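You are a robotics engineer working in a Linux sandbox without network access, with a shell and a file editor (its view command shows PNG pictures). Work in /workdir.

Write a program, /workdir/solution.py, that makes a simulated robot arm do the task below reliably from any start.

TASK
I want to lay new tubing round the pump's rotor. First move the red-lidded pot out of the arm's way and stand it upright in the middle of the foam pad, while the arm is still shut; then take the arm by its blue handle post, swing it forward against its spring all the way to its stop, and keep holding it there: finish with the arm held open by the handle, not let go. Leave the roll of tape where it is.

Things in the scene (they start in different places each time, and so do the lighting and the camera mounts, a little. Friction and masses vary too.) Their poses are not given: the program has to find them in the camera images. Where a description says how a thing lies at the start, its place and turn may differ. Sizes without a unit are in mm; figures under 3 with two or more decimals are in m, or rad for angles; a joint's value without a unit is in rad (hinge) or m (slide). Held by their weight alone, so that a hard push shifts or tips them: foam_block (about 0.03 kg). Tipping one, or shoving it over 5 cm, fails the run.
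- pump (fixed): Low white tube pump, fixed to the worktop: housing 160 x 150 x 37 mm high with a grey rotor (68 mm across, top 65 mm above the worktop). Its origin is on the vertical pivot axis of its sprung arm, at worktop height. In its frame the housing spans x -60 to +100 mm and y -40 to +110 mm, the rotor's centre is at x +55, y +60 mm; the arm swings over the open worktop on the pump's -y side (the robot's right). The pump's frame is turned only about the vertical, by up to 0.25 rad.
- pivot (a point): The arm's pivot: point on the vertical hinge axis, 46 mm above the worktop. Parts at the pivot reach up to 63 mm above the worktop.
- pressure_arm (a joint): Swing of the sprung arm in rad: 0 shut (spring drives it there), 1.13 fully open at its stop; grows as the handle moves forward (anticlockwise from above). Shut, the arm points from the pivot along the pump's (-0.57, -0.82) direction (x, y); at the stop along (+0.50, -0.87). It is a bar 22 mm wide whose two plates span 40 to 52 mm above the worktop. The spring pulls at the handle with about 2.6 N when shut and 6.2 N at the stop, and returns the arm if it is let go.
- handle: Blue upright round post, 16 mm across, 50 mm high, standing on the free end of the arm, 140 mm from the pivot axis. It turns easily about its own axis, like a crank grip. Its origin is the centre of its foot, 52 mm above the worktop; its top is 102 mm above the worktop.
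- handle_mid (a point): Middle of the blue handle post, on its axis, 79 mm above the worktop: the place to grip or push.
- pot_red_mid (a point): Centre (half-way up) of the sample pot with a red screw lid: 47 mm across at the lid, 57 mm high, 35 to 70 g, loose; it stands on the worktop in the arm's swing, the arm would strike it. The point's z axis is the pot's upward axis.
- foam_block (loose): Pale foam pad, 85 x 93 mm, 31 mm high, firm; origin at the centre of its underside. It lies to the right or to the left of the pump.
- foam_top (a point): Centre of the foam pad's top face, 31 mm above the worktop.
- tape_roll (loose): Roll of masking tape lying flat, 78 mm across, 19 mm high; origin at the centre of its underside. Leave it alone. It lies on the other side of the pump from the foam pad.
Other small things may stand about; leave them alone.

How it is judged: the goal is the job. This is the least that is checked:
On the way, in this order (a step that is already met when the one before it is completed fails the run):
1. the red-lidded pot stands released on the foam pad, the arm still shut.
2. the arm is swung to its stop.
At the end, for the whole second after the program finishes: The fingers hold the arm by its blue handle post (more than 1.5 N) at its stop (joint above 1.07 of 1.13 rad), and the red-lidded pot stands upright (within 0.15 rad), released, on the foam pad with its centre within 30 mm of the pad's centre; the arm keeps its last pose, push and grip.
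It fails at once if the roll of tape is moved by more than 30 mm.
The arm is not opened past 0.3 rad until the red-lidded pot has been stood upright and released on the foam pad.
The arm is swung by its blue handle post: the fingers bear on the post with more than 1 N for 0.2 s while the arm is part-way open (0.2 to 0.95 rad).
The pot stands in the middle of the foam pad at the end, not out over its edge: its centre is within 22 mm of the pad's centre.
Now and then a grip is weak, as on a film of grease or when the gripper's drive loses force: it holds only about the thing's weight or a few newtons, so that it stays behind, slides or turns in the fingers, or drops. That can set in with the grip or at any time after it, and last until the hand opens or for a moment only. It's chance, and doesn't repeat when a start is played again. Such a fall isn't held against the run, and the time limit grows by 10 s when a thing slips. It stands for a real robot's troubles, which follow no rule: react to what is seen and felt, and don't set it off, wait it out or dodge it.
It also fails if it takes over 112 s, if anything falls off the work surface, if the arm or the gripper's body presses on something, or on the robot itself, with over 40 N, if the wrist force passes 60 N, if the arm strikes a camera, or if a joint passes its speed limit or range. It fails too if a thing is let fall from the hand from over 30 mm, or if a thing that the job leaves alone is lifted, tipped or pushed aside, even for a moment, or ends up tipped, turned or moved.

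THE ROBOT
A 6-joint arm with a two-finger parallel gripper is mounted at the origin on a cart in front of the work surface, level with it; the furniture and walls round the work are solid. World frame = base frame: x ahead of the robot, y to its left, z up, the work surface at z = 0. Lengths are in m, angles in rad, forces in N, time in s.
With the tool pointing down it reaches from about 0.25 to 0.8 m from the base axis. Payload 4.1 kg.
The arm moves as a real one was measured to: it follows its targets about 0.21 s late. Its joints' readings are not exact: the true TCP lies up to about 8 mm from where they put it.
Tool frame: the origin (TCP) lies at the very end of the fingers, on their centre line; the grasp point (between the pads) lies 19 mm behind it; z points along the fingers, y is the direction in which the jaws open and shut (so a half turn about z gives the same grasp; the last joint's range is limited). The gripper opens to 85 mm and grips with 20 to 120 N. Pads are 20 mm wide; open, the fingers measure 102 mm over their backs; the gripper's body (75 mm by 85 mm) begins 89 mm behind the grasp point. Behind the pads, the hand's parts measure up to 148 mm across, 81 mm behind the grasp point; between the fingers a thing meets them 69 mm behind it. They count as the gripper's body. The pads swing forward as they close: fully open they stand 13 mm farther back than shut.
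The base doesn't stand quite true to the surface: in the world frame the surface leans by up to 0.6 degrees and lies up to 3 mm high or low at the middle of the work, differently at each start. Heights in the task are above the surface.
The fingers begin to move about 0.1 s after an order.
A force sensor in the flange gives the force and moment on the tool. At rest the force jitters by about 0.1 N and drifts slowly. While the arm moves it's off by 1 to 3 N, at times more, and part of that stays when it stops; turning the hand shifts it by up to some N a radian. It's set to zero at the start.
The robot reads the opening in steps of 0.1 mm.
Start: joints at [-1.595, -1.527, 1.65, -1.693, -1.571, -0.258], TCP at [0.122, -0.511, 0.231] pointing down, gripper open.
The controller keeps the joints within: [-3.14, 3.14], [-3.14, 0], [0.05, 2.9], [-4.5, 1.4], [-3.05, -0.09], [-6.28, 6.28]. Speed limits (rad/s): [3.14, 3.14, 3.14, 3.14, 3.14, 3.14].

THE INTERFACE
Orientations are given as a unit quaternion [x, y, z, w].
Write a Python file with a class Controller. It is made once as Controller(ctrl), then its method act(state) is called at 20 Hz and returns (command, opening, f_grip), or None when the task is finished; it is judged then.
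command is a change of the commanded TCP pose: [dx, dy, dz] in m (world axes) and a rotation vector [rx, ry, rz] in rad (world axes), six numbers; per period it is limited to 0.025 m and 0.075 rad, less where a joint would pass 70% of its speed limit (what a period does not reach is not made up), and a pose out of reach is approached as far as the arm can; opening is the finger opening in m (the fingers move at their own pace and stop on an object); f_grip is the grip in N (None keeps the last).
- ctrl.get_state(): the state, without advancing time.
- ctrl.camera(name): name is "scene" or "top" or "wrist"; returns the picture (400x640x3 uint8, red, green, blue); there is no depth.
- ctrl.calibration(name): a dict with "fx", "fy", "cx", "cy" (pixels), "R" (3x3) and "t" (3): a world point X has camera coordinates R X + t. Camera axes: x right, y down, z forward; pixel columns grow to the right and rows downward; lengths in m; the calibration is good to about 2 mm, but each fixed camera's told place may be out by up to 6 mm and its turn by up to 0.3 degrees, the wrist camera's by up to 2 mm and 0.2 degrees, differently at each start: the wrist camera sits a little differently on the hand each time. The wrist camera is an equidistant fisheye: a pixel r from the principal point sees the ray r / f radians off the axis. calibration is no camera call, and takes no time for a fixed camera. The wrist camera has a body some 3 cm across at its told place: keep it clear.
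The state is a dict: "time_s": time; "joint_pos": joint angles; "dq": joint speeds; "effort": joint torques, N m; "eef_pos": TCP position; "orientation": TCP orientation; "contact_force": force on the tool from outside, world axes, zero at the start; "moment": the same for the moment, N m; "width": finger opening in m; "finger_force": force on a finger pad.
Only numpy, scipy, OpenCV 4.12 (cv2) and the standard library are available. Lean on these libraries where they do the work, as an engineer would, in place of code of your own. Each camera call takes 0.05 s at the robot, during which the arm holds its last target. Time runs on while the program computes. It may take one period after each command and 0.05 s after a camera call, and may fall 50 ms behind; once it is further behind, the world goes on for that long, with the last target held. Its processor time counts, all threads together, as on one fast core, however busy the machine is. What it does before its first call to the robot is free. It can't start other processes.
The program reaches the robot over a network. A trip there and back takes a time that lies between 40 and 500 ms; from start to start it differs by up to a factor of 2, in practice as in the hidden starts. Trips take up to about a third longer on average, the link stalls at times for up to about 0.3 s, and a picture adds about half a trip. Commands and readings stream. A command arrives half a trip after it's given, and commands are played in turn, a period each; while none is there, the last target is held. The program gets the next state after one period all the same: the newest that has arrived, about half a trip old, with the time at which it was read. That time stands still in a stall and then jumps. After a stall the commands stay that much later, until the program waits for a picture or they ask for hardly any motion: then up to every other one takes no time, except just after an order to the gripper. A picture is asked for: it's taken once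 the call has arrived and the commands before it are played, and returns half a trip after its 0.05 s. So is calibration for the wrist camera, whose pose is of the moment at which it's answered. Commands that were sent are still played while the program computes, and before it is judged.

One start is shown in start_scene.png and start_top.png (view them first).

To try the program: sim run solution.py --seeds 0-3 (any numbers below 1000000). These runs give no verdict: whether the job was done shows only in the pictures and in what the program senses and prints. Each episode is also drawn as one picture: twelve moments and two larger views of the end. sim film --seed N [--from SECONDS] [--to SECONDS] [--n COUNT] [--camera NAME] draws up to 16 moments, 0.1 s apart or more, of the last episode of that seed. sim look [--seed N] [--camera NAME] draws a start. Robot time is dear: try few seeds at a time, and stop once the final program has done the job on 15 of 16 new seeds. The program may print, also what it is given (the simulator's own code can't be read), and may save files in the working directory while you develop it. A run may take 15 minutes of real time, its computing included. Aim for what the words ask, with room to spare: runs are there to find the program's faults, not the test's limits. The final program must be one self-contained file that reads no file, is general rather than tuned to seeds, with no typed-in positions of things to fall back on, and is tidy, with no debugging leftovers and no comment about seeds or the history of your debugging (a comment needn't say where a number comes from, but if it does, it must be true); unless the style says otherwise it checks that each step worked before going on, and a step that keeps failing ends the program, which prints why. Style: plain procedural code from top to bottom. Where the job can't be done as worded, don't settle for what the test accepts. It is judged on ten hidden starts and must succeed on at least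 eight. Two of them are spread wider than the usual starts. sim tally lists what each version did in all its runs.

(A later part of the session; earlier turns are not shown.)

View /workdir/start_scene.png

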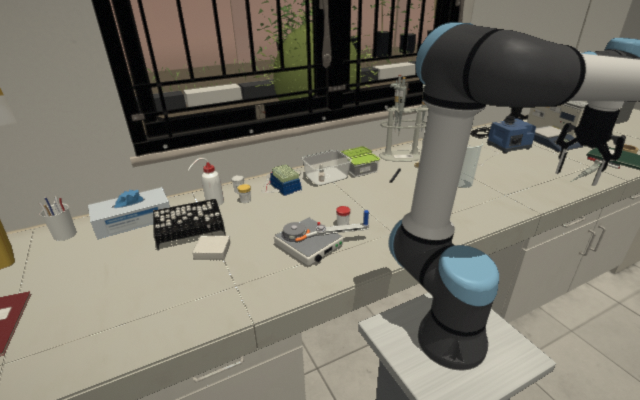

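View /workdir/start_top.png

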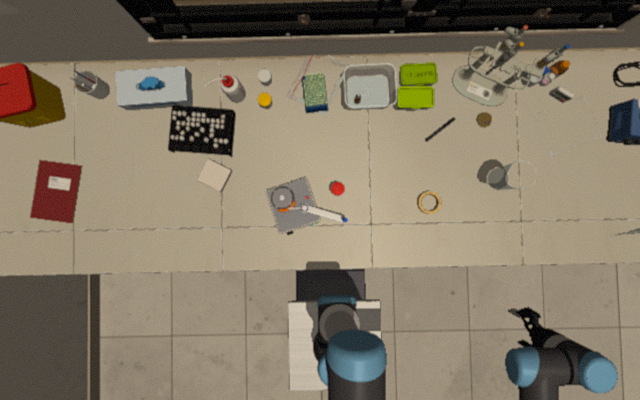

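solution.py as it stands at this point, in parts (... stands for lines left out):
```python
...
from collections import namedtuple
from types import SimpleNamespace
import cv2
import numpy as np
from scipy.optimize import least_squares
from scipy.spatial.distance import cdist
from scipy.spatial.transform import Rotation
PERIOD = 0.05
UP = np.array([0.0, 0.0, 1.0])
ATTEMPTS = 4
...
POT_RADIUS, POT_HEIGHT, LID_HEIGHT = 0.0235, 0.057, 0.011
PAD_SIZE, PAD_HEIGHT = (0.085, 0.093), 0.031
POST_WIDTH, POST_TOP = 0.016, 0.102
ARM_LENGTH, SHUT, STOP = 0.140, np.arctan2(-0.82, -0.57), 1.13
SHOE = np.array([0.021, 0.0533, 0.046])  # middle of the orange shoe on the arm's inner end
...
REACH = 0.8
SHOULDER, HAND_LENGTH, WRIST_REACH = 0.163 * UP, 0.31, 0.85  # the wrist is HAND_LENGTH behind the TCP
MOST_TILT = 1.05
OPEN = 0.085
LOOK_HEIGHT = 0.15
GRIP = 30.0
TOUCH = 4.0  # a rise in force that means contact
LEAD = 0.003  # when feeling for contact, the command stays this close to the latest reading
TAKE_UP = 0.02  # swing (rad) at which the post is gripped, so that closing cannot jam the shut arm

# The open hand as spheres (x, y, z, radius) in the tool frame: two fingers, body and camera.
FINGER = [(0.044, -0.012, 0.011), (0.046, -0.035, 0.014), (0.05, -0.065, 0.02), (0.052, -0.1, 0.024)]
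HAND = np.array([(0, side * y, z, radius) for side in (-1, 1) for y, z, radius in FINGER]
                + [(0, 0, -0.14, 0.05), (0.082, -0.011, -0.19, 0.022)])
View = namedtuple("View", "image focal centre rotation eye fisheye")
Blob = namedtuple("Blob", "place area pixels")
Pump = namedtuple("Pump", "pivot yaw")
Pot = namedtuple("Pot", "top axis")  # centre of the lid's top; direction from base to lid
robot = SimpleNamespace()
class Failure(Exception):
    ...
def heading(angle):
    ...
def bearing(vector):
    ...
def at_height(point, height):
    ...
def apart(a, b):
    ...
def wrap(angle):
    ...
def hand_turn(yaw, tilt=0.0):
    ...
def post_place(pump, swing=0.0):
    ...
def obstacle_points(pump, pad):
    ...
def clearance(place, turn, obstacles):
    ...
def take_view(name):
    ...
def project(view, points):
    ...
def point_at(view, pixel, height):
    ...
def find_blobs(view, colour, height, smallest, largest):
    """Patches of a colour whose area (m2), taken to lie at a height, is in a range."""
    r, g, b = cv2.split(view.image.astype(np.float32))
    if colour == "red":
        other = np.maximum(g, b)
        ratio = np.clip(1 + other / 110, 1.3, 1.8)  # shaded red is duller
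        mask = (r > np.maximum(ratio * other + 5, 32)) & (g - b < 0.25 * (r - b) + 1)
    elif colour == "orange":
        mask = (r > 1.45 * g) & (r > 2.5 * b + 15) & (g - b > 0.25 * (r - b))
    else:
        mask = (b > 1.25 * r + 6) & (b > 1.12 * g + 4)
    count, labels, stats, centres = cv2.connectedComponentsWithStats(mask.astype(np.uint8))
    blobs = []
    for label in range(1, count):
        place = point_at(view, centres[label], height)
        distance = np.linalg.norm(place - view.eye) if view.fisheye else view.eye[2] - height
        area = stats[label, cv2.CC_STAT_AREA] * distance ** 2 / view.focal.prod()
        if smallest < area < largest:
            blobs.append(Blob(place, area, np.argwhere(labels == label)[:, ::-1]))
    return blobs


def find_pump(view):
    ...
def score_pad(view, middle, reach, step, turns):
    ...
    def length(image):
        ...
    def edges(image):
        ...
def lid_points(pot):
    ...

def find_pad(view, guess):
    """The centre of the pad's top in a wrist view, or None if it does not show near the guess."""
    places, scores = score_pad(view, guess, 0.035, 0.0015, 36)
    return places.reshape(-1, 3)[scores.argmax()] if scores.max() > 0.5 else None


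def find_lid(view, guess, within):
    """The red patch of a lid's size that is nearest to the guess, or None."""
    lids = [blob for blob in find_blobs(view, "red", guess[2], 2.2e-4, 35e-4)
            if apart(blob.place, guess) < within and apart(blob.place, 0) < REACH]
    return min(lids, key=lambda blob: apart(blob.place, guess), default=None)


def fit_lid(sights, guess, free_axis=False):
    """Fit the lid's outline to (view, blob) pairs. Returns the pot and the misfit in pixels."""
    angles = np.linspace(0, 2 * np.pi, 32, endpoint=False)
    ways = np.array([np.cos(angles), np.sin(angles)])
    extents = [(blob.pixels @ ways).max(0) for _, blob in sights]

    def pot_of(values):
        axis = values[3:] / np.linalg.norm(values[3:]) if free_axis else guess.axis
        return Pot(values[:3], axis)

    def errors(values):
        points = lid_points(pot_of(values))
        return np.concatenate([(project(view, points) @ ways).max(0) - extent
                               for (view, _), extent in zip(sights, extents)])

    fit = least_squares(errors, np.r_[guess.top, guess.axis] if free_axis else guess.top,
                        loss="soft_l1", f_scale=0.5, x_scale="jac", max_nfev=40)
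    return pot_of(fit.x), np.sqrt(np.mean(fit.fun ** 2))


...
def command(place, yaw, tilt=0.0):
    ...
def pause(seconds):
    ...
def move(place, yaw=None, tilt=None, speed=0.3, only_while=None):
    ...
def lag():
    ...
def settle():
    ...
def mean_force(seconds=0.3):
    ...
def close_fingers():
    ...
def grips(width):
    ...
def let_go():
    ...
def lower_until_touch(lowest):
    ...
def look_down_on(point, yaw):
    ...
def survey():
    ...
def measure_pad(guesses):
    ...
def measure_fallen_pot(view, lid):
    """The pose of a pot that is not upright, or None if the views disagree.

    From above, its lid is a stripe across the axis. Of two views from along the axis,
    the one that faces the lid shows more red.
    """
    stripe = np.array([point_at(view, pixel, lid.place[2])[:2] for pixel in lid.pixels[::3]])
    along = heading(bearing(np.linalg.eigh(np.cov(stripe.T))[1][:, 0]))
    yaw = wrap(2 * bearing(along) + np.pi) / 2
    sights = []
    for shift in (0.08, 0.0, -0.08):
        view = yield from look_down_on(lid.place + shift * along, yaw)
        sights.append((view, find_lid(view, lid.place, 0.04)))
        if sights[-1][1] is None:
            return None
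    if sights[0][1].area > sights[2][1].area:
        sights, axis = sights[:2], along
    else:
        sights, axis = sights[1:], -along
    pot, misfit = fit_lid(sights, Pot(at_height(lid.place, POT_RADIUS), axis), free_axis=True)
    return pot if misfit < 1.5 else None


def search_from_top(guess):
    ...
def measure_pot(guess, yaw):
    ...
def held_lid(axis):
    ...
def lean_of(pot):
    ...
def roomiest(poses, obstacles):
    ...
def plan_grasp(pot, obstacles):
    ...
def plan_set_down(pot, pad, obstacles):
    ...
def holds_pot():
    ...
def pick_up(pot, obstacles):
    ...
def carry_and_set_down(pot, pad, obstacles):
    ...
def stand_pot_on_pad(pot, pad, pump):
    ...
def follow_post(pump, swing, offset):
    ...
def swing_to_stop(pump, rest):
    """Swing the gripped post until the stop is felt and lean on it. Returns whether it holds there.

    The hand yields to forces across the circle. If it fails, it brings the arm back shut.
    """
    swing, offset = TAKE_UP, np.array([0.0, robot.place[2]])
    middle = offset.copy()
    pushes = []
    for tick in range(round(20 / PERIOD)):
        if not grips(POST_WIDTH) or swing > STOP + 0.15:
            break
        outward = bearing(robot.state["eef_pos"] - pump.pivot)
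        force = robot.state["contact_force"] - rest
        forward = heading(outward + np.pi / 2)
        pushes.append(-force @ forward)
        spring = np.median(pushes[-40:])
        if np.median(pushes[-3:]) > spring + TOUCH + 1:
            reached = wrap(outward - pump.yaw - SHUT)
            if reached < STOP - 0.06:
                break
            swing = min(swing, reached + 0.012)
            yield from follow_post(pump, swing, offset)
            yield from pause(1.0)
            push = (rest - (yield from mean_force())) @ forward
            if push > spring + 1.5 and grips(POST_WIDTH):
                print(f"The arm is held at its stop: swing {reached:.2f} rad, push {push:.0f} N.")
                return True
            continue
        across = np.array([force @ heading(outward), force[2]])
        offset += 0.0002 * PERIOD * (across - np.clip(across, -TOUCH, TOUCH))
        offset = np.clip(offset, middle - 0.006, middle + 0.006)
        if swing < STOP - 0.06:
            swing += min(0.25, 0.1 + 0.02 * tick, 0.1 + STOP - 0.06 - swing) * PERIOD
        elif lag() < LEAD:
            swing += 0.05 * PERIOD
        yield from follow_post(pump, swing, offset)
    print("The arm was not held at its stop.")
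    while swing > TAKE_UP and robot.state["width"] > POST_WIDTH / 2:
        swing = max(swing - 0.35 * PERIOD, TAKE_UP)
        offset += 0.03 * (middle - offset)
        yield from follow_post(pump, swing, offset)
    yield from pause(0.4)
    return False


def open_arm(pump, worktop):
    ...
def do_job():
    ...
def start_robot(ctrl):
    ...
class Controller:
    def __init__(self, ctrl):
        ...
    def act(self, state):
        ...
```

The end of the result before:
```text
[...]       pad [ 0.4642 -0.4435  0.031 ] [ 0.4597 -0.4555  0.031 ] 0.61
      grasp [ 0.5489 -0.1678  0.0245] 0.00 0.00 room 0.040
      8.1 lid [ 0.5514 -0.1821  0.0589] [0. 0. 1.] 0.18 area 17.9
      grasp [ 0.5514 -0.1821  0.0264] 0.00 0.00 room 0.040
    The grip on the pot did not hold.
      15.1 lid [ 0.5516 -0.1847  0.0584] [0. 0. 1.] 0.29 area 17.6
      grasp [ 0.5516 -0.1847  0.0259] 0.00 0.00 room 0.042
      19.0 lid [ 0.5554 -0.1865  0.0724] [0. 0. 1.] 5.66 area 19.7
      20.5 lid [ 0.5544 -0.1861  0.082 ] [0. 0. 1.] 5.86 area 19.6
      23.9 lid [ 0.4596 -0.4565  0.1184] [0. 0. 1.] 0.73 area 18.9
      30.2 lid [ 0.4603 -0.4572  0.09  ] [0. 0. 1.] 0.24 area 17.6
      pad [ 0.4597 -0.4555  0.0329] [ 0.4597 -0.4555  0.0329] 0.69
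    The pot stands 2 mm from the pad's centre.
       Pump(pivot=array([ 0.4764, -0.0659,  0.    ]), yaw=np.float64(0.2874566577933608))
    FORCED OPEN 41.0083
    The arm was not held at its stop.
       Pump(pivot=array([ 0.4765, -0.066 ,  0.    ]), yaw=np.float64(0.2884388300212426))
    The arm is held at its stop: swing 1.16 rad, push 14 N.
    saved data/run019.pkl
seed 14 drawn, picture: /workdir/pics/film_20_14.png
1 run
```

```bash
cd /workdir; cat > t8.py <<'E'
import solution as S, numpy as np, cv2, pickle,glob
log,views=pickle.load(open('data/run019.pkl','rb'))
v=S.View(*views[4][1]);im=v.image.copy()
b=max(S.find_blobs(v,'red',.057,3e-4,35e-4),key=lambda b:b.area);im2=im.copy();im2[b.pixels[:,1],b.pixels[:,0]]=(0,255,0)
px=b.pixels;far=px[np.linalg.norm(px-px.mean(0),axis=1)>52];print(far[::8],im[far[::8,1],far[::8,0]])
f=lambda a:cv2.resize(a[190:390,220:460,::-1],None,fx=3,fy=3,interpolation=cv2.INTER_NEAREST)
g=cv2.resize(views[1][1][0][0:200,200:440,::-1],None,fx=3,fy=3,interpolation=cv2.INTER_NEAREST)
cv2.imwrite('m.png',np.hstack([f(im),f(im2),g]))
E
python3 t8.py; python3 - <<'E'
import pickle,numpy as np
for r in ('016','017','018','019'):
    log,_=pickle.load(open(f'/workdir/data/run{r}.pkl','rb'))
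    d={}
    for s,p,q,o,n in log:
        k='/'.join(n[2:4]);d[k]=max(d.get(k,0),np.linalg.norm(s['contact_force']))
    print(r,{k:round(v) for k,v in d.items() if v>9})
E
```

View /workdir/m.png

```text
[[392 286]
 [391 291]
 [393 293]
 [394 295]
 [391 297]
 [392 298]
 [393 299]
 [393 300]
 [397 301]
 [397 302]
 [391 304]
 [392 305]
 [396 306]
 [392 308]
 [393 310]
 [394 314]] [[39 26 23]
 [38 25 21]
 [34 22 19]
 [37 24 21]
 [37 23 20]
 [35 22 19]
 [35 23 20]
 [36 23 21]
 [36 23 20]
 [33 21 19]
 [35 22 19]
 [34 20 18]
 [35 23 20]
 [33 21 18]
 [33 21 19]
 [33 21 18]]
016 {'pick_up/close_fingers': 19, 'carry_and_set_down/let_go': 23, 'swing_to_stop/follow_post': 16, 'swing_to_stop/pause': 22, 'swing_to_stop/mean_force': 18, '': 18}
017 {'pick_up/close_fingers': 13, 'carry_and_set_down/let_go': 34, 'swing_to_stop/follow_post': 16, 'swing_to_stop/pause': 22, 'swing_to_stop/mean_force': 17, '': 17}
018 {'pick_up/close_fingers': 19, 'carry_and_set_down/let_go': 24, 'swing_to_stop/follow_post': 16, 'swing_to_stop/pause': 25, 'swing_to_stop/mean_force': 19, '': 18}
019 {'carry_and_set_down/let_go': 28, 'swing_to_stop/follow_post': 14, 'swing_to_stop/pause': 20, 'swing_to_stop/mean_force': 15, '': 14}
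```

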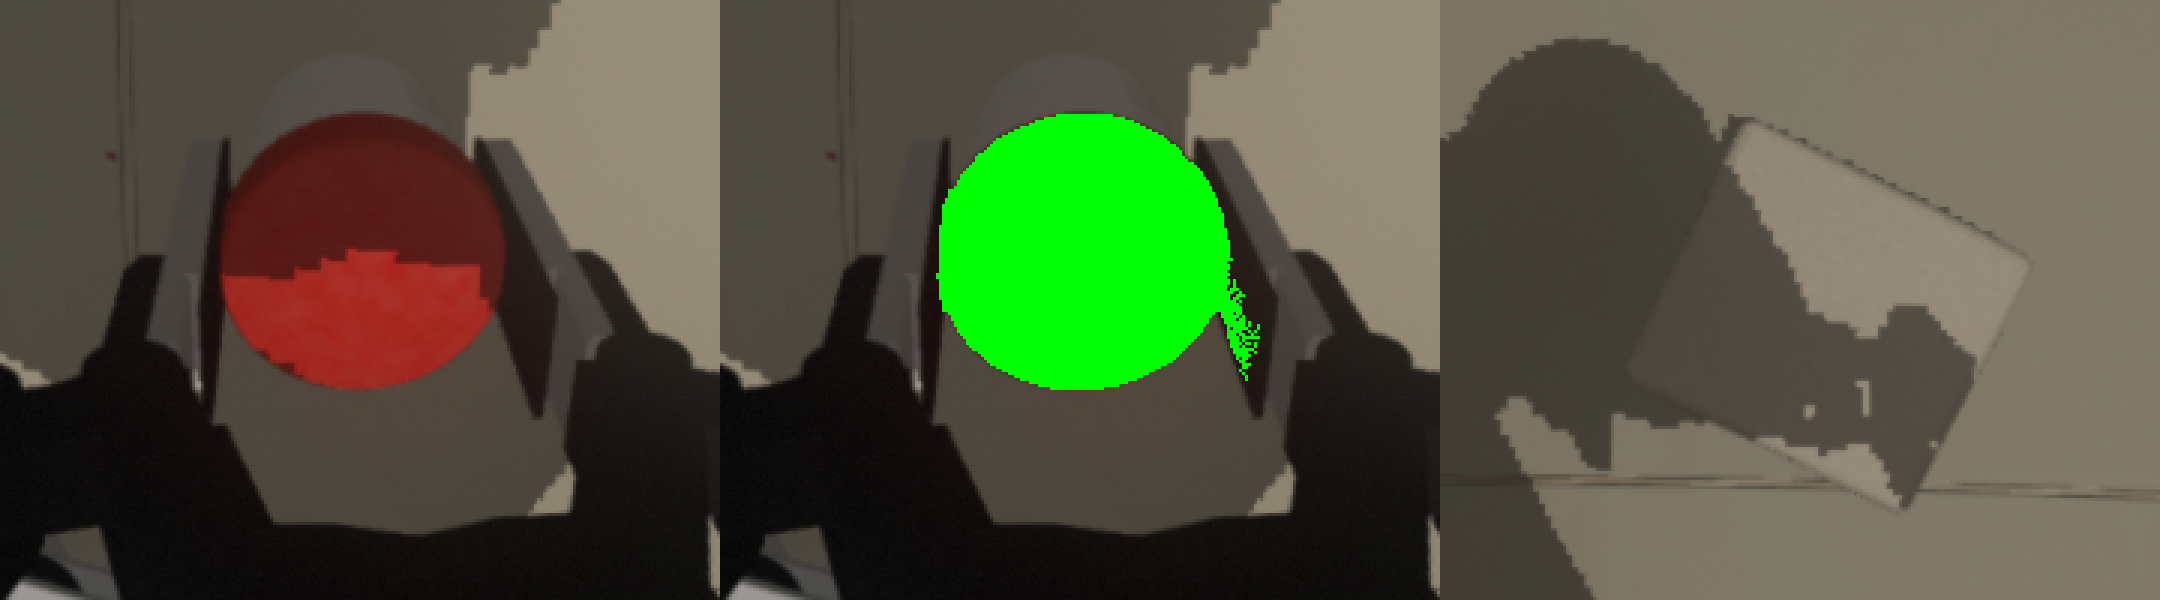

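```bash
cd /workdir; python3 - <<'E'
s=open('solution.py').read()
def rep(a,b):
    global s
    assert s.count(a)==1,a
    s=s.replace(a,b)
a=s.index('    if colour == "red":'); b=s.index('    elif colour == "orange"')
s=s[:a]+'''    if colour == "red":
        mask = (r > 1.8 * np.maximum(g, b) + 8) & (g - b < 0.2 * (r - b))
    elif colour == "dull red":  # takes in the shaded face of a fallen pot's lid
        mask = (r > np.maximum(g * np.clip(1 + g / 110, 1.3, 1.8) + 5, 32)) & (abs(g - b) < 0.25 * (r - b) + 1)
'''+s[b:]
rep('def find_lid(view, guess, within):','def find_lid(view, guess, within, colour="red"):')
rep('find_blobs(view, "red", guess[2]','find_blobs(view, colour, guess[2]')
rep('find_lid(view, lid.place, 0.04)','find_lid(view, lid.place, 0.04, "dull red")')
rep("(blob.pixels @ ways).max(0) for","(blob.pixels @ ways).max(0) + 0.25 for")
rep("scores.max() > 0.5 ","scores.max() > 0.45 ")
rep("LEAD = 0.003  # when feeling for contact, the command stays this close to the latest reading","LEAD = 0.002  # when feeling for contact, the command stays this close to the latest reading")
rep("elif lag() < LEAD:","elif lag() < LEAD + 0.001:  # the spring's pull adds to the lag")
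open('solution.py','w').write(s)
E
cat solution.py; awk 'length>120' solution.py
```

```text
"""Stand the red-lidded pot on the foam pad, then swing the pump's arm open and hold it.

The top camera tells roughly where things are; the wrist camera measures each one from
straight above. Routines that take robot time are generators: each yield is one command.
"""
from collections import namedtuple
from types import SimpleNamespace

import cv2
import numpy as np
from scipy.optimize import least_squares
from scipy.spatial.distance import cdist
from scipy.spatial.transform import Rotation

PERIOD = 0.05
UP = np.array([0.0, 0.0, 1.0])
ATTEMPTS = 4

# Sizes of things (m, rad). SHUT and SHOE are in the pump's frame.
POT_RADIUS, POT_HEIGHT, LID_HEIGHT = 0.0235, 0.057, 0.011
PAD_SIZE, PAD_HEIGHT = (0.085, 0.093), 0.031
POST_WIDTH, POST_TOP = 0.016, 0.102
ARM_LENGTH, SHUT, STOP = 0.140, np.arctan2(-0.82, -0.57), 1.13
SHOE = np.array([0.021, 0.0533, 0.046])  # middle of the orange shoe on the arm's inner end

# How the hand is used (m, N).
REACH = 0.8
SHOULDER, HAND_LENGTH, WRIST_REACH = 0.163 * UP, 0.31, 0.85  # the wrist is HAND_LENGTH behind the TCP
MOST_TILT = 1.05
OPEN = 0.085
LOOK_HEIGHT = 0.15
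GRIP = 30.0
TOUCH = 4.0  # a rise in force that means contact
LEAD = 0.002  # when feeling for contact, the command stays this close to the latest reading
TAKE_UP = 0.02  # swing (rad) at which the post is gripped, so that closing cannot jam the shut arm

# The open hand as spheres (x, y, z, radius) in the tool frame: two fingers, body and camera.
FINGER = [(0.044, -0.012, 0.011), (0.046, -0.035, 0.014), (0.05, -0.065, 0.02), (0.052, -0.1, 0.024)]
HAND = np.array([(0, side * y, z, radius) for side in (-1, 1) for y, z, radius in FINGER]
                + [(0, 0, -0.14, 0.05), (0.082, -0.011, -0.19, 0.022)])

View = namedtuple("View", "image focal centre rotation eye fisheye")
Blob = namedtuple("Blob", "place area pixels")
Pump = namedtuple("Pump", "pivot yaw")
Pot = namedtuple("Pot", "top axis")  # centre of the lid's top; direction from base to lid

robot = SimpleNamespace()


class Failure(Exception):
    """A step cannot be done; the text says why."""


# ---------------------------------------------------------------- geometry

def heading(angle):
    return np.array([np.cos(angle), np.sin(angle), 0.0])


def bearing(vector):
    return np.arctan2(vector[1], vector[0])


def at_height(point, height):
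    return np.array([point[0], point[1], height])


def apart(a, b):
    """Horizontal distance."""
    return np.linalg.norm((a - b)[..., :2], axis=-1)


def wrap(angle):
    return (angle + np.pi) % (2 * np.pi) - np.pi


def hand_turn(yaw, tilt=0.0):
    """Fingers down, the camera's side of the hand facing yaw, the wrist leaning that way by tilt."""
    return Rotation.from_euler("xyz", [np.pi, tilt, yaw])


def post_place(pump, swing=0.0):
    return pump.pivot + ARM_LENGTH * heading(pump.yaw + SHUT + swing)


def obstacle_points(pump, pad):
    """Points on top of the pump's housing, rotor, arm and post, and of the pad."""
    circle = np.array([heading(angle) for angle in np.linspace(0, 2 * np.pi, 24)])
    housing = [(x, y, 0.037) for x in np.linspace(-0.06, 0.10, 17) for y in np.linspace(-0.04, 0.11, 16)]
    rotor = [0.055, 0.06, 0.065] + 0.034 * circle
    arm = [at_height(r * heading(SHUT), 0.055) + 0.011 * circle for r in np.linspace(0, ARM_LENGTH, 12)]
    post = at_height(ARM_LENGTH * heading(SHUT), POST_TOP) + POST_WIDTH / 2 * circle
    parts = Rotation.from_euler("z", pump.yaw).apply(np.vstack([housing, rotor, *arm, post]))
    return np.vstack([pump.pivot + parts, pad + 0.05 * circle])


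def clearance(place, turn, obstacles):
    """The gap between the open hand and the obstacles, each a column up to its point."""
    centres = place + turn.apply(HAND[:, :3])
    above = np.maximum(centres[:, 2:] - obstacles[:, 2], 0)
    return (np.hypot(cdist(centres[:, :2], obstacles[:, :2]), above) - HAND[:, 3:]).min()


# ---------------------------------------------------------------- vision

def take_view(name):
    """A picture with its camera's pose. The arm must be at rest for the wrist camera."""
    image = robot.ctrl.camera(name)
    robot.state = robot.ctrl.get_state()
    lens = robot.lenses[name]
    rotation = np.asarray(lens["R"])
    eye = -rotation.T @ lens["t"]
    if name == "wrist":
        hand = Rotation.from_quat(robot.state["orientation"]).as_matrix()
        rotation, eye = robot.camera_turn @ hand.T, robot.state["eef_pos"] + hand @ robot.camera_place
    return View(image, np.array([lens["fx"], lens["fy"]]), np.array([lens["cx"], lens["cy"]]),
                rotation, eye, name == "wrist")


def project(view, points):
    local = (points - view.eye) @ view.rotation.T
    if view.fisheye:
        off_axis = np.hypot(local[..., :1], local[..., 1:2]) + 1e-12
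        scale = np.arctan2(off_axis, local[..., 2:]) / off_axis
    else:
        scale = 1 / local[..., 2:]
    return local[..., :2] * scale * view.focal + view.centre


def point_at(view, pixel, height):
    """The point at a given height that a pixel sees."""
    xy = (pixel - view.centre) / view.focal
    angle = np.linalg.norm(xy)
    ray = np.r_[xy * np.sinc(angle / np.pi), np.cos(angle)] if view.fisheye else np.r_[xy, 1]
    ray = view.rotation.T @ ray
    return view.eye + ray * (height - view.eye[2]) / ray[2]


def find_blobs(view, colour, height, smallest, largest):
    """Patches of a colour whose area (m2), taken to lie at a height, is in a range."""
    r, g, b = cv2.split(view.image.astype(np.float32))
    if colour == "red":
        mask = (r > 1.8 * np.maximum(g, b) + 8) & (g - b < 0.2 * (r - b))
    elif colour == "dull red":  # takes in the shaded face of a fallen pot's lid
        mask = (r > np.maximum(g * np.clip(1 + g / 110, 1.3, 1.8) + 5, 32)) & (abs(g - b) < 0.25 * (r - b) + 1)
    elif colour == "orange":
        mask = (r > 1.45 * g) & (r > 2.5 * b + 15) & (g - b > 0.25 * (r - b))
    else:
        mask = (b > 1.25 * r + 6) & (b > 1.12 * g + 4)
    count, labels, stats, centres = cv2.connectedComponentsWithStats(mask.astype(np.uint8))
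    blobs = []
    for label in range(1, count):
        place = point_at(view, centres[label], height)
        distance = np.linalg.norm(place - view.eye) if view.fisheye else view.eye[2] - height
        area = stats[label, cv2.CC_STAT_AREA] * distance ** 2 / view.focal.prod()
        if smallest < area < largest:
            blobs.append(Blob(place, area, np.argwhere(labels == label)[:, ::-1]))
    return blobs


def find_pump(view):
    """The pump's frame, from a blue post and an orange shoe the right distance apart."""
    shoe_to_post = ARM_LENGTH * heading(SHUT) - SHOE
    orange = find_blobs(view, "orange", SHOE[2], 0.4e-4, 9e-4)
    fits = []
    for post in find_blobs(view, "blue", POST_TOP - 0.01, 0.7e-4, 6e-4):
        parts = [b for b in orange if abs(apart(b.place, post.place) - apart(shoe_to_post, 0)) < 0.04]
        if parts:
            middle = cv2.minAreaRect(np.vstack([part.pixels for part in parts]))[0]
            shoe = point_at(view, np.array(middle), SHOE[2])
            yaw = wrap(bearing(post.place - shoe) - bearing(shoe_to_post))
            misfit = abs(apart(shoe, post.place) - apart(shoe_to_post, 0))
            if misfit < 0.015 and abs(yaw) < 1.1 and apart(post.place, 0) < REACH:
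                fits.append((misfit, Pump(at_height(post.place, 0) - ARM_LENGTH * heading(yaw + SHUT), yaw)))
    return min(fits, key=lambda fit: fit[0])[1] if fits else None


def score_pad(view, middle, reach, step, turns):
    """Places around middle, and how well each shows the pad's four edges (0 to 1).

    Edge strength is capped, so that hard shadows count little more than the pad's faint rim.
    In the distant top view the inside must also be plain and no darker than the worktop.
    """
    half = int((reach + 0.07) / step)
    ticks = np.arange(-half, half + 1) * step
    places = np.stack(np.broadcast_arrays(middle[0] + ticks, middle[1] + ticks[:, None], middle[2]), -1)
    plan = cv2.remap(view.image, project(view, places).astype(np.float32), None, cv2.INTER_LINEAR,
                     borderMode=cv2.BORDER_REPLICATE)
    plan = cv2.GaussianBlur(np.log(plan.astype(np.float32) + 10), None, 0.8)
    a, b = (round(size / 2 / step) for size in PAD_SIZE)
    faint = 0.1 if view.fisheye else 0.4

    def length(image):
        return np.sqrt(cv2.transform(image * image, np.ones((1, 3))))

    def edges(image):
        slopes = cv2.Sobel(image, -1, 1, 0), cv2.Sobel(image, -1, 0, 1)
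        cap = np.hypot(length(slopes[0]), length(slopes[1]))[..., None] + faint
        return (length(cv2.blur(slopes[0] / cap, (1, int(1.6 * b) | 1))),
                length(cv2.blur(slopes[1] / cap, (int(1.6 * a) | 1, 1))))

    scores = np.zeros(plan.shape[:2], np.float32)
    for degrees in np.arange(turns) * 180 / turns:
        turn = cv2.getRotationMatrix2D((half, half), degrees, 1)
        across, along = edges(cv2.warpAffine(plan, turn, scores.shape, borderMode=cv2.BORDER_REPLICATE))
        score = (np.roll(across, a, 1) * np.roll(across, -a, 1) * np.roll(along, b, 0) * np.roll(along, -b, 0)) ** 0.25
        if not view.fisheye:
            score /= 1 + 5 * cv2.blur(across + along, (int(1.4 * a) | 1, int(1.4 * b) | 1))
        scores = np.maximum(scores, cv2.warpAffine(score, cv2.invertAffineTransform(turn), scores.shape))
    if not view.fisheye:
        brightness = cv2.blur(plan.mean(2), (a | 1, a | 1))
        worktop = np.median(brightness[apart(places, middle) < 0.3])
        scores *= np.exp(np.minimum(brightness - worktop + 0.05, 0) / 0.15)
    return places, np.where(apart(places, middle) < reach, scores, 0)


def lid_points(pot):
    """The two rims of the pot's lid."""
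    top, axis = pot
    side = np.cross(axis, [0.6, 0.0, 0.8])
    side /= np.linalg.norm(side)
    angles = np.linspace(0, 2 * np.pi, 48, endpoint=False)[:, None]
    rim = top + POT_RADIUS * (np.cos(angles) * side + np.sin(angles) * np.cross(axis, side))
    return np.vstack([rim, rim - LID_HEIGHT * axis])


def find_pad(view, guess):
    """The centre of the pad's top in a wrist view, or None if it does not show near the guess."""
    places, scores = score_pad(view, guess, 0.035, 0.0015, 36)
    return places.reshape(-1, 3)[scores.argmax()] if scores.max() > 0.45 else None


def find_lid(view, guess, within, colour="red"):
    """The red patch of a lid's size that is nearest to the guess, or None."""
    lids = [blob for blob in find_blobs(view, colour, guess[2], 2.2e-4, 35e-4)
            if apart(blob.place, guess) < within and apart(blob.place, 0) < REACH]
    return min(lids, key=lambda blob: apart(blob.place, guess), default=None)


def fit_lid(sights, guess, free_axis=False):
    """Fit the lid's outline to (view, blob) pairs. Returns the pot and the misfit in pixels."""
    angles = np.linspace(0, 2 * np.pi, 32, endpoint=False)
    ways = np.array([np.cos(angles), np.sin(angles)])
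    extents = [(blob.pixels @ ways).max(0) + 0.25 for _, blob in sights]

    def pot_of(values):
        axis = values[3:] / np.linalg.norm(values[3:]) if free_axis else guess.axis
        return Pot(values[:3], axis)

    def errors(values):
        points = lid_points(pot_of(values))
        return np.concatenate([(project(view, points) @ ways).max(0) - extent
                               for (view, _), extent in zip(sights, extents)])

    fit = least_squares(errors, np.r_[guess.top, guess.axis] if free_axis else guess.top,
                        loss="soft_l1", f_scale=0.5, x_scale="jac", max_nfev=40)
    return pot_of(fit.x), np.sqrt(np.mean(fit.fun ** 2))


# ---------------------------------------------------------------- motion

def command(place, yaw, tilt=0.0):
    """One period: move the commanded pose to the given one."""
    turn = hand_turn(yaw, tilt)
    change = np.r_[place - robot.place, (turn * robot.turn.inv()).as_rotvec()]
    robot.place, robot.yaw, robot.tilt, robot.turn = place, yaw, tilt, turn
    yield change, robot.opening, GRIP


def pause(seconds):
    for _ in range(round(seconds / PERIOD)):
        yield from command(robot.place, robot.yaw, robot.tilt)


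def move(place, yaw=None, tilt=None, speed=0.3, only_while=None):
    """A smooth straight move. Returns False if it was cut short because only_while() failed."""
    start = np.r_[robot.place, robot.yaw, robot.tilt]
    change = np.r_[place, robot.yaw if yaw is None else yaw, robot.tilt if tilt is None else tilt] - start
    seconds = 1.5 * max(np.linalg.norm(change[:3]) / speed, np.linalg.norm(change[3:]) / 1.1, 0.3)
    for u in np.linspace(0, 1, int(seconds / PERIOD) + 2)[1:]:
        pose = start + u * u * (3 - 2 * u) * change
        yield from command(pose[:3], *pose[3:])
        if only_while and not only_while():
            return False
    return True


def lag():
    """How far the latest reading is behind the commanded position."""
    return np.linalg.norm(robot.place - robot.state["eef_pos"])


def settle():
    """Wait until the arm rests at the commanded pose."""
    for _ in range(round(5 / PERIOD)):
        yield from pause(PERIOD)
        twist = (robot.turn * Rotation.from_quat(robot.state["orientation"]).inv()).magnitude()
        if lag() < 0.0015 and twist < 0.005 and np.abs(robot.state["dq"]).max() < 0.015:
            return
    raise Failure(f"the arm does not come to rest at {robot.place.round(3)}")


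def mean_force(seconds=0.3):
    readings = []
    for _ in range(round(seconds / PERIOD)):
        yield from pause(PERIOD)
        readings.append(robot.state["contact_force"])
    return np.mean(readings, axis=0)


def close_fingers():
    """Close until the fingers have moved and stopped again."""
    robot.opening = 0.0
    last = robot.state
    for _ in range(round(4 / PERIOD)):
        yield from pause(PERIOD)
        if abs(robot.state["width"] - last["width"]) > 0.0003:
            last = robot.state
        elif last["width"] < OPEN - 0.01 and robot.state["time_s"] > last["time_s"] + 0.3:
            return


def grips(width):
    """Whether the fingers press firmly on something of about this width."""
    return abs(robot.state["width"] - width) < 0.006 and robot.state["finger_force"] > 0.6 * GRIP


def let_go():
    """Open the fingers and rise clear."""
    robot.opening = OPEN
    for _ in range(round(4 / PERIOD)):
        yield from pause(PERIOD)
        if robot.state["width"] > OPEN - 0.005:
            break
    else:
        raise Failure("the fingers do not open")
    yield from move(at_height(robot.place, max(robot.place[2], LOOK_HEIGHT)), tilt=0.0, speed=0.2)


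def lower_until_touch(lowest):
    """Creep down until something bears the load, or to the lowest height allowed."""
    yield from settle()
    rest = yield from mean_force()
    for _ in range(round(15 / PERIOD)):
        height = robot.state["eef_pos"][2]
        if (robot.state["contact_force"] - rest)[2] > TOUCH:
            yield from command(at_height(robot.place, height + 0.0005), robot.yaw, robot.tilt)
            return
        if height < lowest + 0.001:
            return
        step = 0.0004 if lag() < LEAD and robot.place[2] > lowest else 0.0
        yield from command(robot.place - step * UP, robot.yaw, robot.tilt)
    raise Failure("the hand does not come down")


def look_down_on(point, yaw):
    """A wrist picture from straight above a point."""
    yield from move(at_height(point - hand_turn(yaw).apply(robot.camera_place), LOOK_HEIGHT), yaw, 0.0)
    yield from settle()
    return take_view("wrist")


# ---------------------------------------------------------------- finding things

def survey():
    """Rough places of the pump and the pot's lid, and likely places of the pad, best first."""
    for _ in range(ATTEMPTS):
        view = take_view("top")
        pump = find_pump(view)
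        lid = pump and find_lid(view, at_height(post_place(pump, 0.7 * STOP), POT_HEIGHT), 0.15)
        if lid:
            break
    else:
        raise Failure("the top camera does not show the pump and the pot")
    places, scores = score_pad(view, at_height(pump.pivot, PAD_HEIGHT), 0.65, 0.003, 18)
    offsets = np.abs(places - pump.pivot)
    scores[(offsets[..., 0] > 0.3) | (offsets[..., 1] < 0.13) | (apart(places, 0) > REACH)] = 0
    pads = []
    for _ in range(ATTEMPTS):
        pads.append(places.reshape(-1, 3)[scores.argmax()])
        scores[apart(places, pads[-1]) < 0.06] = 0
    return pump, lid.place, pads


def measure_pad(guesses):
    """The centre of the pad's top: the first guess that the wrist camera confirms."""
    for guess in guesses:
        for yaw in (0.0, -np.sign(guess[1])):  # the second view moves the hand's shadow
            pad = find_pad((yield from look_down_on(guess, yaw)), guess)
            if pad is not None:
                return pad
    raise Failure("the foam pad was not found")


def measure_fallen_pot(view, lid):
    """The pose of a pot that is not upright, or None if the views disagree.

    From above, its lid is a stripe across the axis. Of two views from along the axis,
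    the one that faces the lid shows more red.
    """
    stripe = np.array([point_at(view, pixel, lid.place[2])[:2] for pixel in lid.pixels[::3]])
    along = heading(bearing(np.linalg.eigh(np.cov(stripe.T))[1][:, 0]))
    yaw = wrap(2 * bearing(along) + np.pi) / 2
    sights = []
    for shift in (0.08, 0.0, -0.08):
        view = yield from look_down_on(lid.place + shift * along, yaw)
        sights.append((view, find_lid(view, lid.place, 0.04, "dull red")))
        if sights[-1][1] is None:
            return None
    if sights[0][1].area > sights[2][1].area:
        sights, axis = sights[:2], along
    else:
        sights, axis = sights[1:], -along
    pot, misfit = fit_lid(sights, Pot(at_height(lid.place, POT_RADIUS), axis), free_axis=True)
    return pot if misfit < 1.5 else None


def search_from_top(guess):
    """Take the arm out of the top camera's way, find the lid, and come back."""
    yield from move(robot.ahead, speed=0.4)
    yield from move(robot.home, speed=0.4)
    yield from settle()
    lid = find_lid(take_view("top"), at_height(guess, POT_RADIUS), 2 * REACH)
    if lid is None:
        raise Failure("the pot is nowhere to be seen within reach")
    yield from move(robot.ahead, speed=0.4)
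    return lid


def measure_pot(guess, yaw):
    """The pot's pose, wherever it has got to, and the view of it from above."""
    for _ in range(2 * ATTEMPTS):
        view = yield from look_down_on(guess, yaw)
        lid = find_lid(view, guess, 0.4)
        if lid is None:
            lid = yield from search_from_top(guess)
        elif apart(lid.place, guess) < 0.025:
            pot, misfit = fit_lid([(view, lid)], Pot(lid.place, UP))
            if misfit > 1.0:
                pot = yield from measure_fallen_pot(view, lid)
            elif pot.top[2] < POT_HEIGHT / 2:
                raise Failure("the pot has landed on its lid")
            if pot:
                return pot, view
        guess = lid.place
    raise Failure("the pot's pose could not be measured")


def held_lid(axis):
    """Where the top of the held pot's lid is, or None if it is not between the fingers."""
    view = take_view("wrist")
    guess = robot.place - 0.025 * robot.turn.apply(UP)
    lid = find_lid(view, guess, 0.04)
    return fit_lid([(view, lid)], Pot(guess, axis))[0].top if lid else None


# ---------------------------------------------------------------- the pot

def lean_of(pot):
    return np.arccos(np.clip(pot.axis[2], -1, 1))


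def roomiest(poses, obstacles):
    """Of the hand poses (place, yaw, tilt) in reach, the first that has ample room, else the best."""
    poses = [(place, yaw, tilt) for place, yaw, tilt in poses
             if np.linalg.norm(place - HAND_LENGTH * hand_turn(yaw, tilt).apply(UP) - SHOULDER) < WRIST_REACH]
    rooms = [min(clearance(place, hand_turn(yaw, tilt), obstacles), 0.02 if tilt else 0.03)
             for place, yaw, tilt in poses]
    if max(rooms, default=-1) < 0:
        raise Failure("the hand cannot reach the pot, or has no room round it")
    return poses[np.argmax(rooms)]


def plan_grasp(pot, obstacles):
    """Place, yaw and tilt of the hand that grips the lid.

    An upright pot is taken from above. For a fallen one the hand leans part of the way
    towards the lid, so that it can stand the pot up by leaning the other way.
    """
    lean = lean_of(pot)
    if lean:
        turns = [(bearing(-pot.axis), -tilt) for tilt in np.linspace(lean / 2, max(lean - MOST_TILT, 0), 6)]
    else:
        turns = [(yaw, 0.0) for yaw in sorted(np.linspace(-np.pi / 2, np.pi / 2, 25), key=abs)]
    middle = pot.top - LID_HEIGHT / 2 * pot.axis
    depth = 0.011 + 0.016 * max(pot.axis[2], 0)  # of the fingertips beyond the lid's middle
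    return roomiest([(middle + depth * hand_turn(*turn).apply(UP), *turn) for turn in turns], obstacles)


def plan_set_down(pot, pad, obstacles):
    """Yaw and tilt of the hand that stand the held pot on the pad.

    A leaning hand leans round the robot's base, towards the middle of the bench.
    """
    if not lean_of(pot):
        return robot.yaw, 0.0
    place, tilt = pad + (POT_HEIGHT - LID_HEIGHT) * UP, robot.tilt + lean_of(pot)
    yaws = bearing(pad) - np.sign(pad[1]) * (np.pi / 2 + np.array([0.0, 0.25, 0.5, -0.25]))
    return roomiest([(place, yaw, tilt) for yaw in yaws], obstacles)[1:]


def holds_pot():
    return robot.state["width"] > POT_RADIUS


def pick_up(pot, obstacles):
    """Grip the lid and lift a little. If the pot does not come along, leave it and return False."""
    grasp, yaw, tilt = plan_grasp(pot, obstacles)
    yield from move(at_height(grasp, LOOK_HEIGHT), yaw)
    yield from move(grasp, yaw, tilt, speed=0.15)
    yield from settle()
    yield from close_fingers()
    gripped = held_lid(pot.axis) if grips(2 * POT_RADIUS) else None
    if gripped is not None:
        lift = 0.012 * UP
        yield from move(grasp + lift, speed=0.08)
        yield from settle()
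        lifted = held_lid(pot.axis)
        if lifted is not None and np.linalg.norm(lifted - gripped - lift) < 0.004 and grips(2 * POT_RADIUS):
            return True
        if holds_pot():
            yield from lower_until_touch(grasp[2])
    print("The grip on the pot did not hold.")
    yield from let_go()
    return False


def carry_and_set_down(pot, pad, obstacles):
    """Take the held pot to the pad and stand it there. Returns where to look for it next."""
    yaw, tilt = plan_set_down(pot, pad, obstacles)
    half_width, hanging = (0.2, 0.05) if lean_of(pot) else (0.06, 0.025)  # of the hand with the pot
    route = np.linspace(robot.place, pad, 40)
    below = obstacles[cdist(obstacles[:, :2], route[:, :2]).min(1) < half_width, 2]
    height = max(below.max() + 0.025 + hanging, robot.place[2])
    held = ((yield from move(at_height(robot.place, height), tilt=0.0, speed=0.15, only_while=holds_pot))
            and (yield from move(at_height(pad, height), yaw, tilt, speed=0.25, only_while=holds_pot)))
    lost_at = robot.state["eef_pos"]
    yield from settle()
    top = held_lid(UP) if held and holds_pot() else None
    if top is not None:
        rest = robot.place + pad + POT_HEIGHT * UP - top
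        if (yield from move(rest + 0.01 * UP, speed=0.1, only_while=holds_pot)):
            yield from lower_until_touch(rest[2] - 0.012)
    elif holds_pot():
        yield from lower_until_touch(pad[2] + 0.01)
    else:
        print("The pot slipped out of the fingers.")
    yield from let_go()
    return pad + POT_HEIGHT * UP if held else at_height(lost_at, POT_HEIGHT)


def stand_pot_on_pad(pot, pad, pump):
    for _ in range(ATTEMPTS):
        obstacles = obstacle_points(pump, pad)
        guess = pot.top
        if (yield from pick_up(pot, obstacles)):
            guess = yield from carry_and_set_down(pot, pad, obstacles)
        pot, view = yield from measure_pot(guess, np.clip(robot.yaw, -np.pi / 2, np.pi / 2))
        if apart(pot.top, pad) < 0.06:
            seen = find_pad(view, pad)
            pad = pad if seen is None else seen
        if lean_of(pot) < 0.1 and apart(pot.top, pad) < 0.012 and abs(pot.top[2] - pad[2] - POT_HEIGHT) < 0.015:
            print(f"The pot stands {1000 * apart(pot.top, pad):.0f} mm from the pad's centre.")
            return
    raise Failure("the pot could not be stood in the middle of the pad")


# ---------------------------------------------------------------- the pump's arm

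def follow_post(pump, swing, offset):
    """One period on the post's circle, the jaws along it. The offset is (outward, up)."""
    yaw = pump.yaw + SHUT + swing
    yield from command(post_place(pump, swing) + offset[0] * heading(yaw) + offset[1] * UP, yaw)


def swing_to_stop(pump, rest):
    """Swing the gripped post until the stop is felt and lean on it. Returns whether it holds there.

    The hand yields to forces across the circle. If it fails, it brings the arm back shut.
    """
    swing, offset = TAKE_UP, np.array([0.0, robot.place[2]])
    middle = offset.copy()
    pushes = []
    for tick in range(round(20 / PERIOD)):
        if not grips(POST_WIDTH) or swing > STOP + 0.15:
            break
        outward = bearing(robot.state["eef_pos"] - pump.pivot)
        force = robot.state["contact_force"] - rest
        forward = heading(outward + np.pi / 2)
        pushes.append(-force @ forward)
        spring = np.median(pushes[-40:])
        if np.median(pushes[-3:]) > spring + TOUCH + 1:
            reached = wrap(outward - pump.yaw - SHUT)
            if reached < STOP - 0.06:
                break
            swing = min(swing, reached + 0.012)
            yield from follow_post(pump, swing, offset)
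            yield from pause(1.0)
            push = (rest - (yield from mean_force())) @ forward
            if push > spring + 1.5 and grips(POST_WIDTH):
                print(f"The arm is held at its stop: swing {reached:.2f} rad, push {push:.0f} N.")
                return True
            continue
        across = np.array([force @ heading(outward), force[2]])
        offset += 0.0002 * PERIOD * (across - np.clip(across, -TOUCH, TOUCH))
        offset = np.clip(offset, middle - 0.006, middle + 0.006)
        if swing < STOP - 0.06:
            swing += min(0.25, 0.1 + 0.02 * tick, 0.1 + STOP - 0.06 - swing) * PERIOD
        elif lag() < LEAD + 0.001:  # the spring's pull adds to the lag
            swing += 0.05 * PERIOD
        yield from follow_post(pump, swing, offset)
    print("The arm was not held at its stop.")
    while swing > TAKE_UP and robot.state["width"] > POST_WIDTH / 2:
        swing = max(swing - 0.35 * PERIOD, TAKE_UP)
        offset += 0.03 * (middle - offset)
        yield from follow_post(pump, swing, offset)
    yield from pause(0.4)
    return False


def open_arm(pump, worktop):
    """Find the shut arm, grip its post and swing it open."""
    askew = 0.0
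    for _ in range(ATTEMPTS):
        view = yield from look_down_on(post_place(pump), pump.yaw + SHUT + askew)
        seen = find_pump(view)
        if seen is None or apart(seen.pivot, pump.pivot) > 0.03:
            print("The wrist camera does not show the shut arm.")
            askew += 0.1
            continue
        pump = seen
        post = post_place(pump, TAKE_UP)
        yield from move(at_height(post, POST_TOP + 0.03), pump.yaw + SHUT + TAKE_UP)
        yield from move(at_height(post, worktop + POST_TOP - 0.037), speed=0.12)
        yield from settle()
        rest = yield from mean_force()
        yield from close_fingers()
        if (yield from swing_to_stop(pump, rest)):
            return
        yield from let_go()
    raise Failure("the arm could not be swung to its stop and held")


# ---------------------------------------------------------------- the job

def do_job():
    pump, lid, pads = survey()
    robot.ahead = at_height(post_place(pump), robot.home[2])  # on the way between home and the work
    yield from move(robot.ahead, robot.yaw / 2, speed=0.4)
    pad = yield from measure_pad(pads)
    yaw = plan_grasp(Pot(lid, UP), obstacle_points(pump, pad))[1]
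    pot, _ = yield from measure_pot(lid, yaw)

    # The pot, seen by both cameras, gives the top camera's offset and the worktop's height.
    worktop = np.clip(pot.top[2] - POT_HEIGHT, -0.012, 0.012)
    pump = Pump(pump.pivot + at_height(pot.top - lid, 0), pump.yaw)

    yield from stand_pot_on_pad(pot, pad + worktop * UP, pump)
    yield from open_arm(pump, worktop)


def start_robot(ctrl):
    """Note the start pose and where the wrist camera sits on the hand."""
    robot.ctrl, robot.state = ctrl, ctrl.get_state()
    robot.home = robot.place = np.array(robot.state["eef_pos"])
    robot.turn = Rotation.from_quat(robot.state["orientation"])
    robot.yaw, robot.tilt, robot.opening = bearing(robot.turn.apply([1, 0, 0])), 0.0, OPEN
    robot.lenses = {name: ctrl.calibration(name) for name in ("top", "wrist")}
    rotation = np.asarray(robot.lenses["wrist"]["R"])
    robot.camera_turn = rotation @ robot.turn.as_matrix()
    robot.camera_place = robot.turn.inv().apply(-rotation.T @ robot.lenses["wrist"]["t"] - robot.place)


class Controller:
    def __init__(self, ctrl):
        start_robot(ctrl)
        self.job = do_job()

    def act(self, state):
        robot.state = state
        try:
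            return next(self.job, None)
        except Failure as failure:
            print(f"Stopped: {failure}")
            return None
```

```bash
cd /workdir; python3 - <<'E'
s=open('solution.py').read()
def rep(a,b):
    global s
    assert s.count(a)==1,a
    s=s.replace(a,b)
rep('''# How the hand is used (m, N).
REACH = 0.8
SHOULDER, HAND_LENGTH, WRIST_REACH = 0.163 * UP, 0.31, 0.85  # the wrist is HAND_LENGTH behind the TCP
MOST_TILT = 1.05
OPEN = 0.085
LOOK_HEIGHT = 0.15
GRIP = 30.0
''','''# The robot and how it is used (m, rad, N).
REACH = 0.8  # with the fingers pointing down
SHOULDER, WRIST_REACH = 0.163 * UP, 0.85
HAND_LENGTH = 0.31  # from the wrist to the TCP
MOST_TILT = 1.05  # of the hand, when it stands a fallen pot up
OPEN, GRIP = 0.085, 30.0
LOOK_HEIGHT = 0.15  # of the fingertips, when travelling and taking wrist pictures
POST_DEPTH = 0.037  # the fingertips reach this far down the post
''')
rep("POST_TOP - 0.037","POST_TOP - POST_DEPTH")
rep("    else:\n        mask = (b >","    else:  # blue\n        mask = (b >")
rep("robot = SimpleNamespace()\n","robot = SimpleNamespace()  # latest state, commanded pose and camera data; see start_robot\n")
rep("def stand_pot_on_pad(pot, pad, pump):\n",'def stand_pot_on_pad(pot, pad, pump):\n    """Move the pot until a picture shows it released, upright and in the middle of the pad."""\n')
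rep('''    The hand yields to forces across the circle. If it fails, it brings the arm back shut.
''','''    The hand yields to forces across the circle, and creeps the last part of the way. The stop
    shows as a push well above the spring's. If the swing fails, the arm is brought back shut.
''')
open('solution.py','w').write(s)
E
sim run solution.py --seeds 1001-1008
```

```text
seed 1001: ran (54.93 s, 0.25 s of it while the program computed)
  peaks (forces smoothed over 0.04 s; joint_speed as a share of its limit): {'wrist_N': 23.05, 'joint_speed': 0.26}
  printed:
    The grip on the pot did not hold.
    The pot stands 7 mm from the pad's centre.
    The arm is held at its stop: swing 1.16 rad, push 15 N.
seed 1002: ran (55.51 s, 0.32 s of it while the program computed)
  peaks (forces smoothed over 0.04 s; joint_speed as a share of its limit): {'wrist_N': 25.95, 'joint_speed': 0.26}
  printed:
    The pot stands 2 mm from the pad's centre.
    The arm is held at its stop: swing 1.17 rad, push 13 N.
seed 1003: ran (55.64 s, 0.32 s of it while the program computed)
  peaks (forces smoothed over 0.04 s; joint_speed as a share of its limit): {'wrist_N': 24.32, 'joint_speed': 0.29}
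  printed:
    The grip on the pot did not hold.
    The pot stands 1 mm from the pad's centre.
    The arm is held at its stop: swing 1.16 rad, push 17 N.
seed 1004: ran (43.35 s, 0.35 s of it while the program computed)
  peaks (forces smoothed over 0.04 s; joint_speed as a share of its limit): {'wrist_N': 24.29, 'joint_speed': 0.4}
  printed:
    The pot stands 2 mm from the pad's centre.
    The arm is held at its stop: swing 1.16 rad, push 14 N.
seed 1005: ran (53.35 s, 0.37 s of it while the program computed)
  peaks (forces smoothed over 0.04 s; joint_speed as a share of its limit): {'wrist_N': 20.23, 'joint_speed': 0.29}
  printed:
    The pot stands 2 mm from the pad's centre.
    The arm is held at its stop: swing 1.18 rad, push 16 N.
seed 1006: ran (45.24 s, 0.33 s of it while the program computed)
  peaks (forces smoothed over 0.04 s; joint_speed as a share of its limit): {'wrist_N': 23.87, 'joint_speed': 0.47}
  printed:
    The pot stands 2 mm from the pad's centre.
    The arm is held at its stop: swing 1.18 rad, push 15 N.
seed 1007: ran (45.36 s, 0.46 s of it while the program computed)
  peaks (forces smoothed over 0.04 s; joint_speed as a share of its limit): {'wrist_N': 25.42, 'joint_speed': 0.44}
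  printed:
    The pot stands 2 mm from the pad's centre.
    The arm is held at its stop: swing 1.18 rad, push 18 N.
seed 1008: ran (49.23 s, 0.3 s of it while the program computed)
  peaks (forces smoothed over 0.04 s; joint_speed as a share of its limit): {'wrist_N': 24.68, 'joint_speed': 0.34}
  printed:
    The pot stands 2 mm from the pad's centre.
    The arm is held at its stop: swing 1.17 rad, push 18 N.
seed 1001 drawn, picture: /workdir/pics/film_28_1001.png
seed 1002 drawn, picture: /workdir/pics/film_28_1002.png
seed 1003 drawn, picture: /workdir/pics/film_28_1003.png
seed 1004 drawn, picture: /workdir/pics/film_28_1004.png
seed 1005 drawn, picture: /workdir/pics/film_28_1005.png
seed 1006 drawn, picture: /workdir/pics/film_28_1006.png
seed 1007 drawn, picture: /workdir/pics/film_28_1007.png
seed 1008 drawn, picture: /workdir/pics/film_28_1008.png
8 run
```

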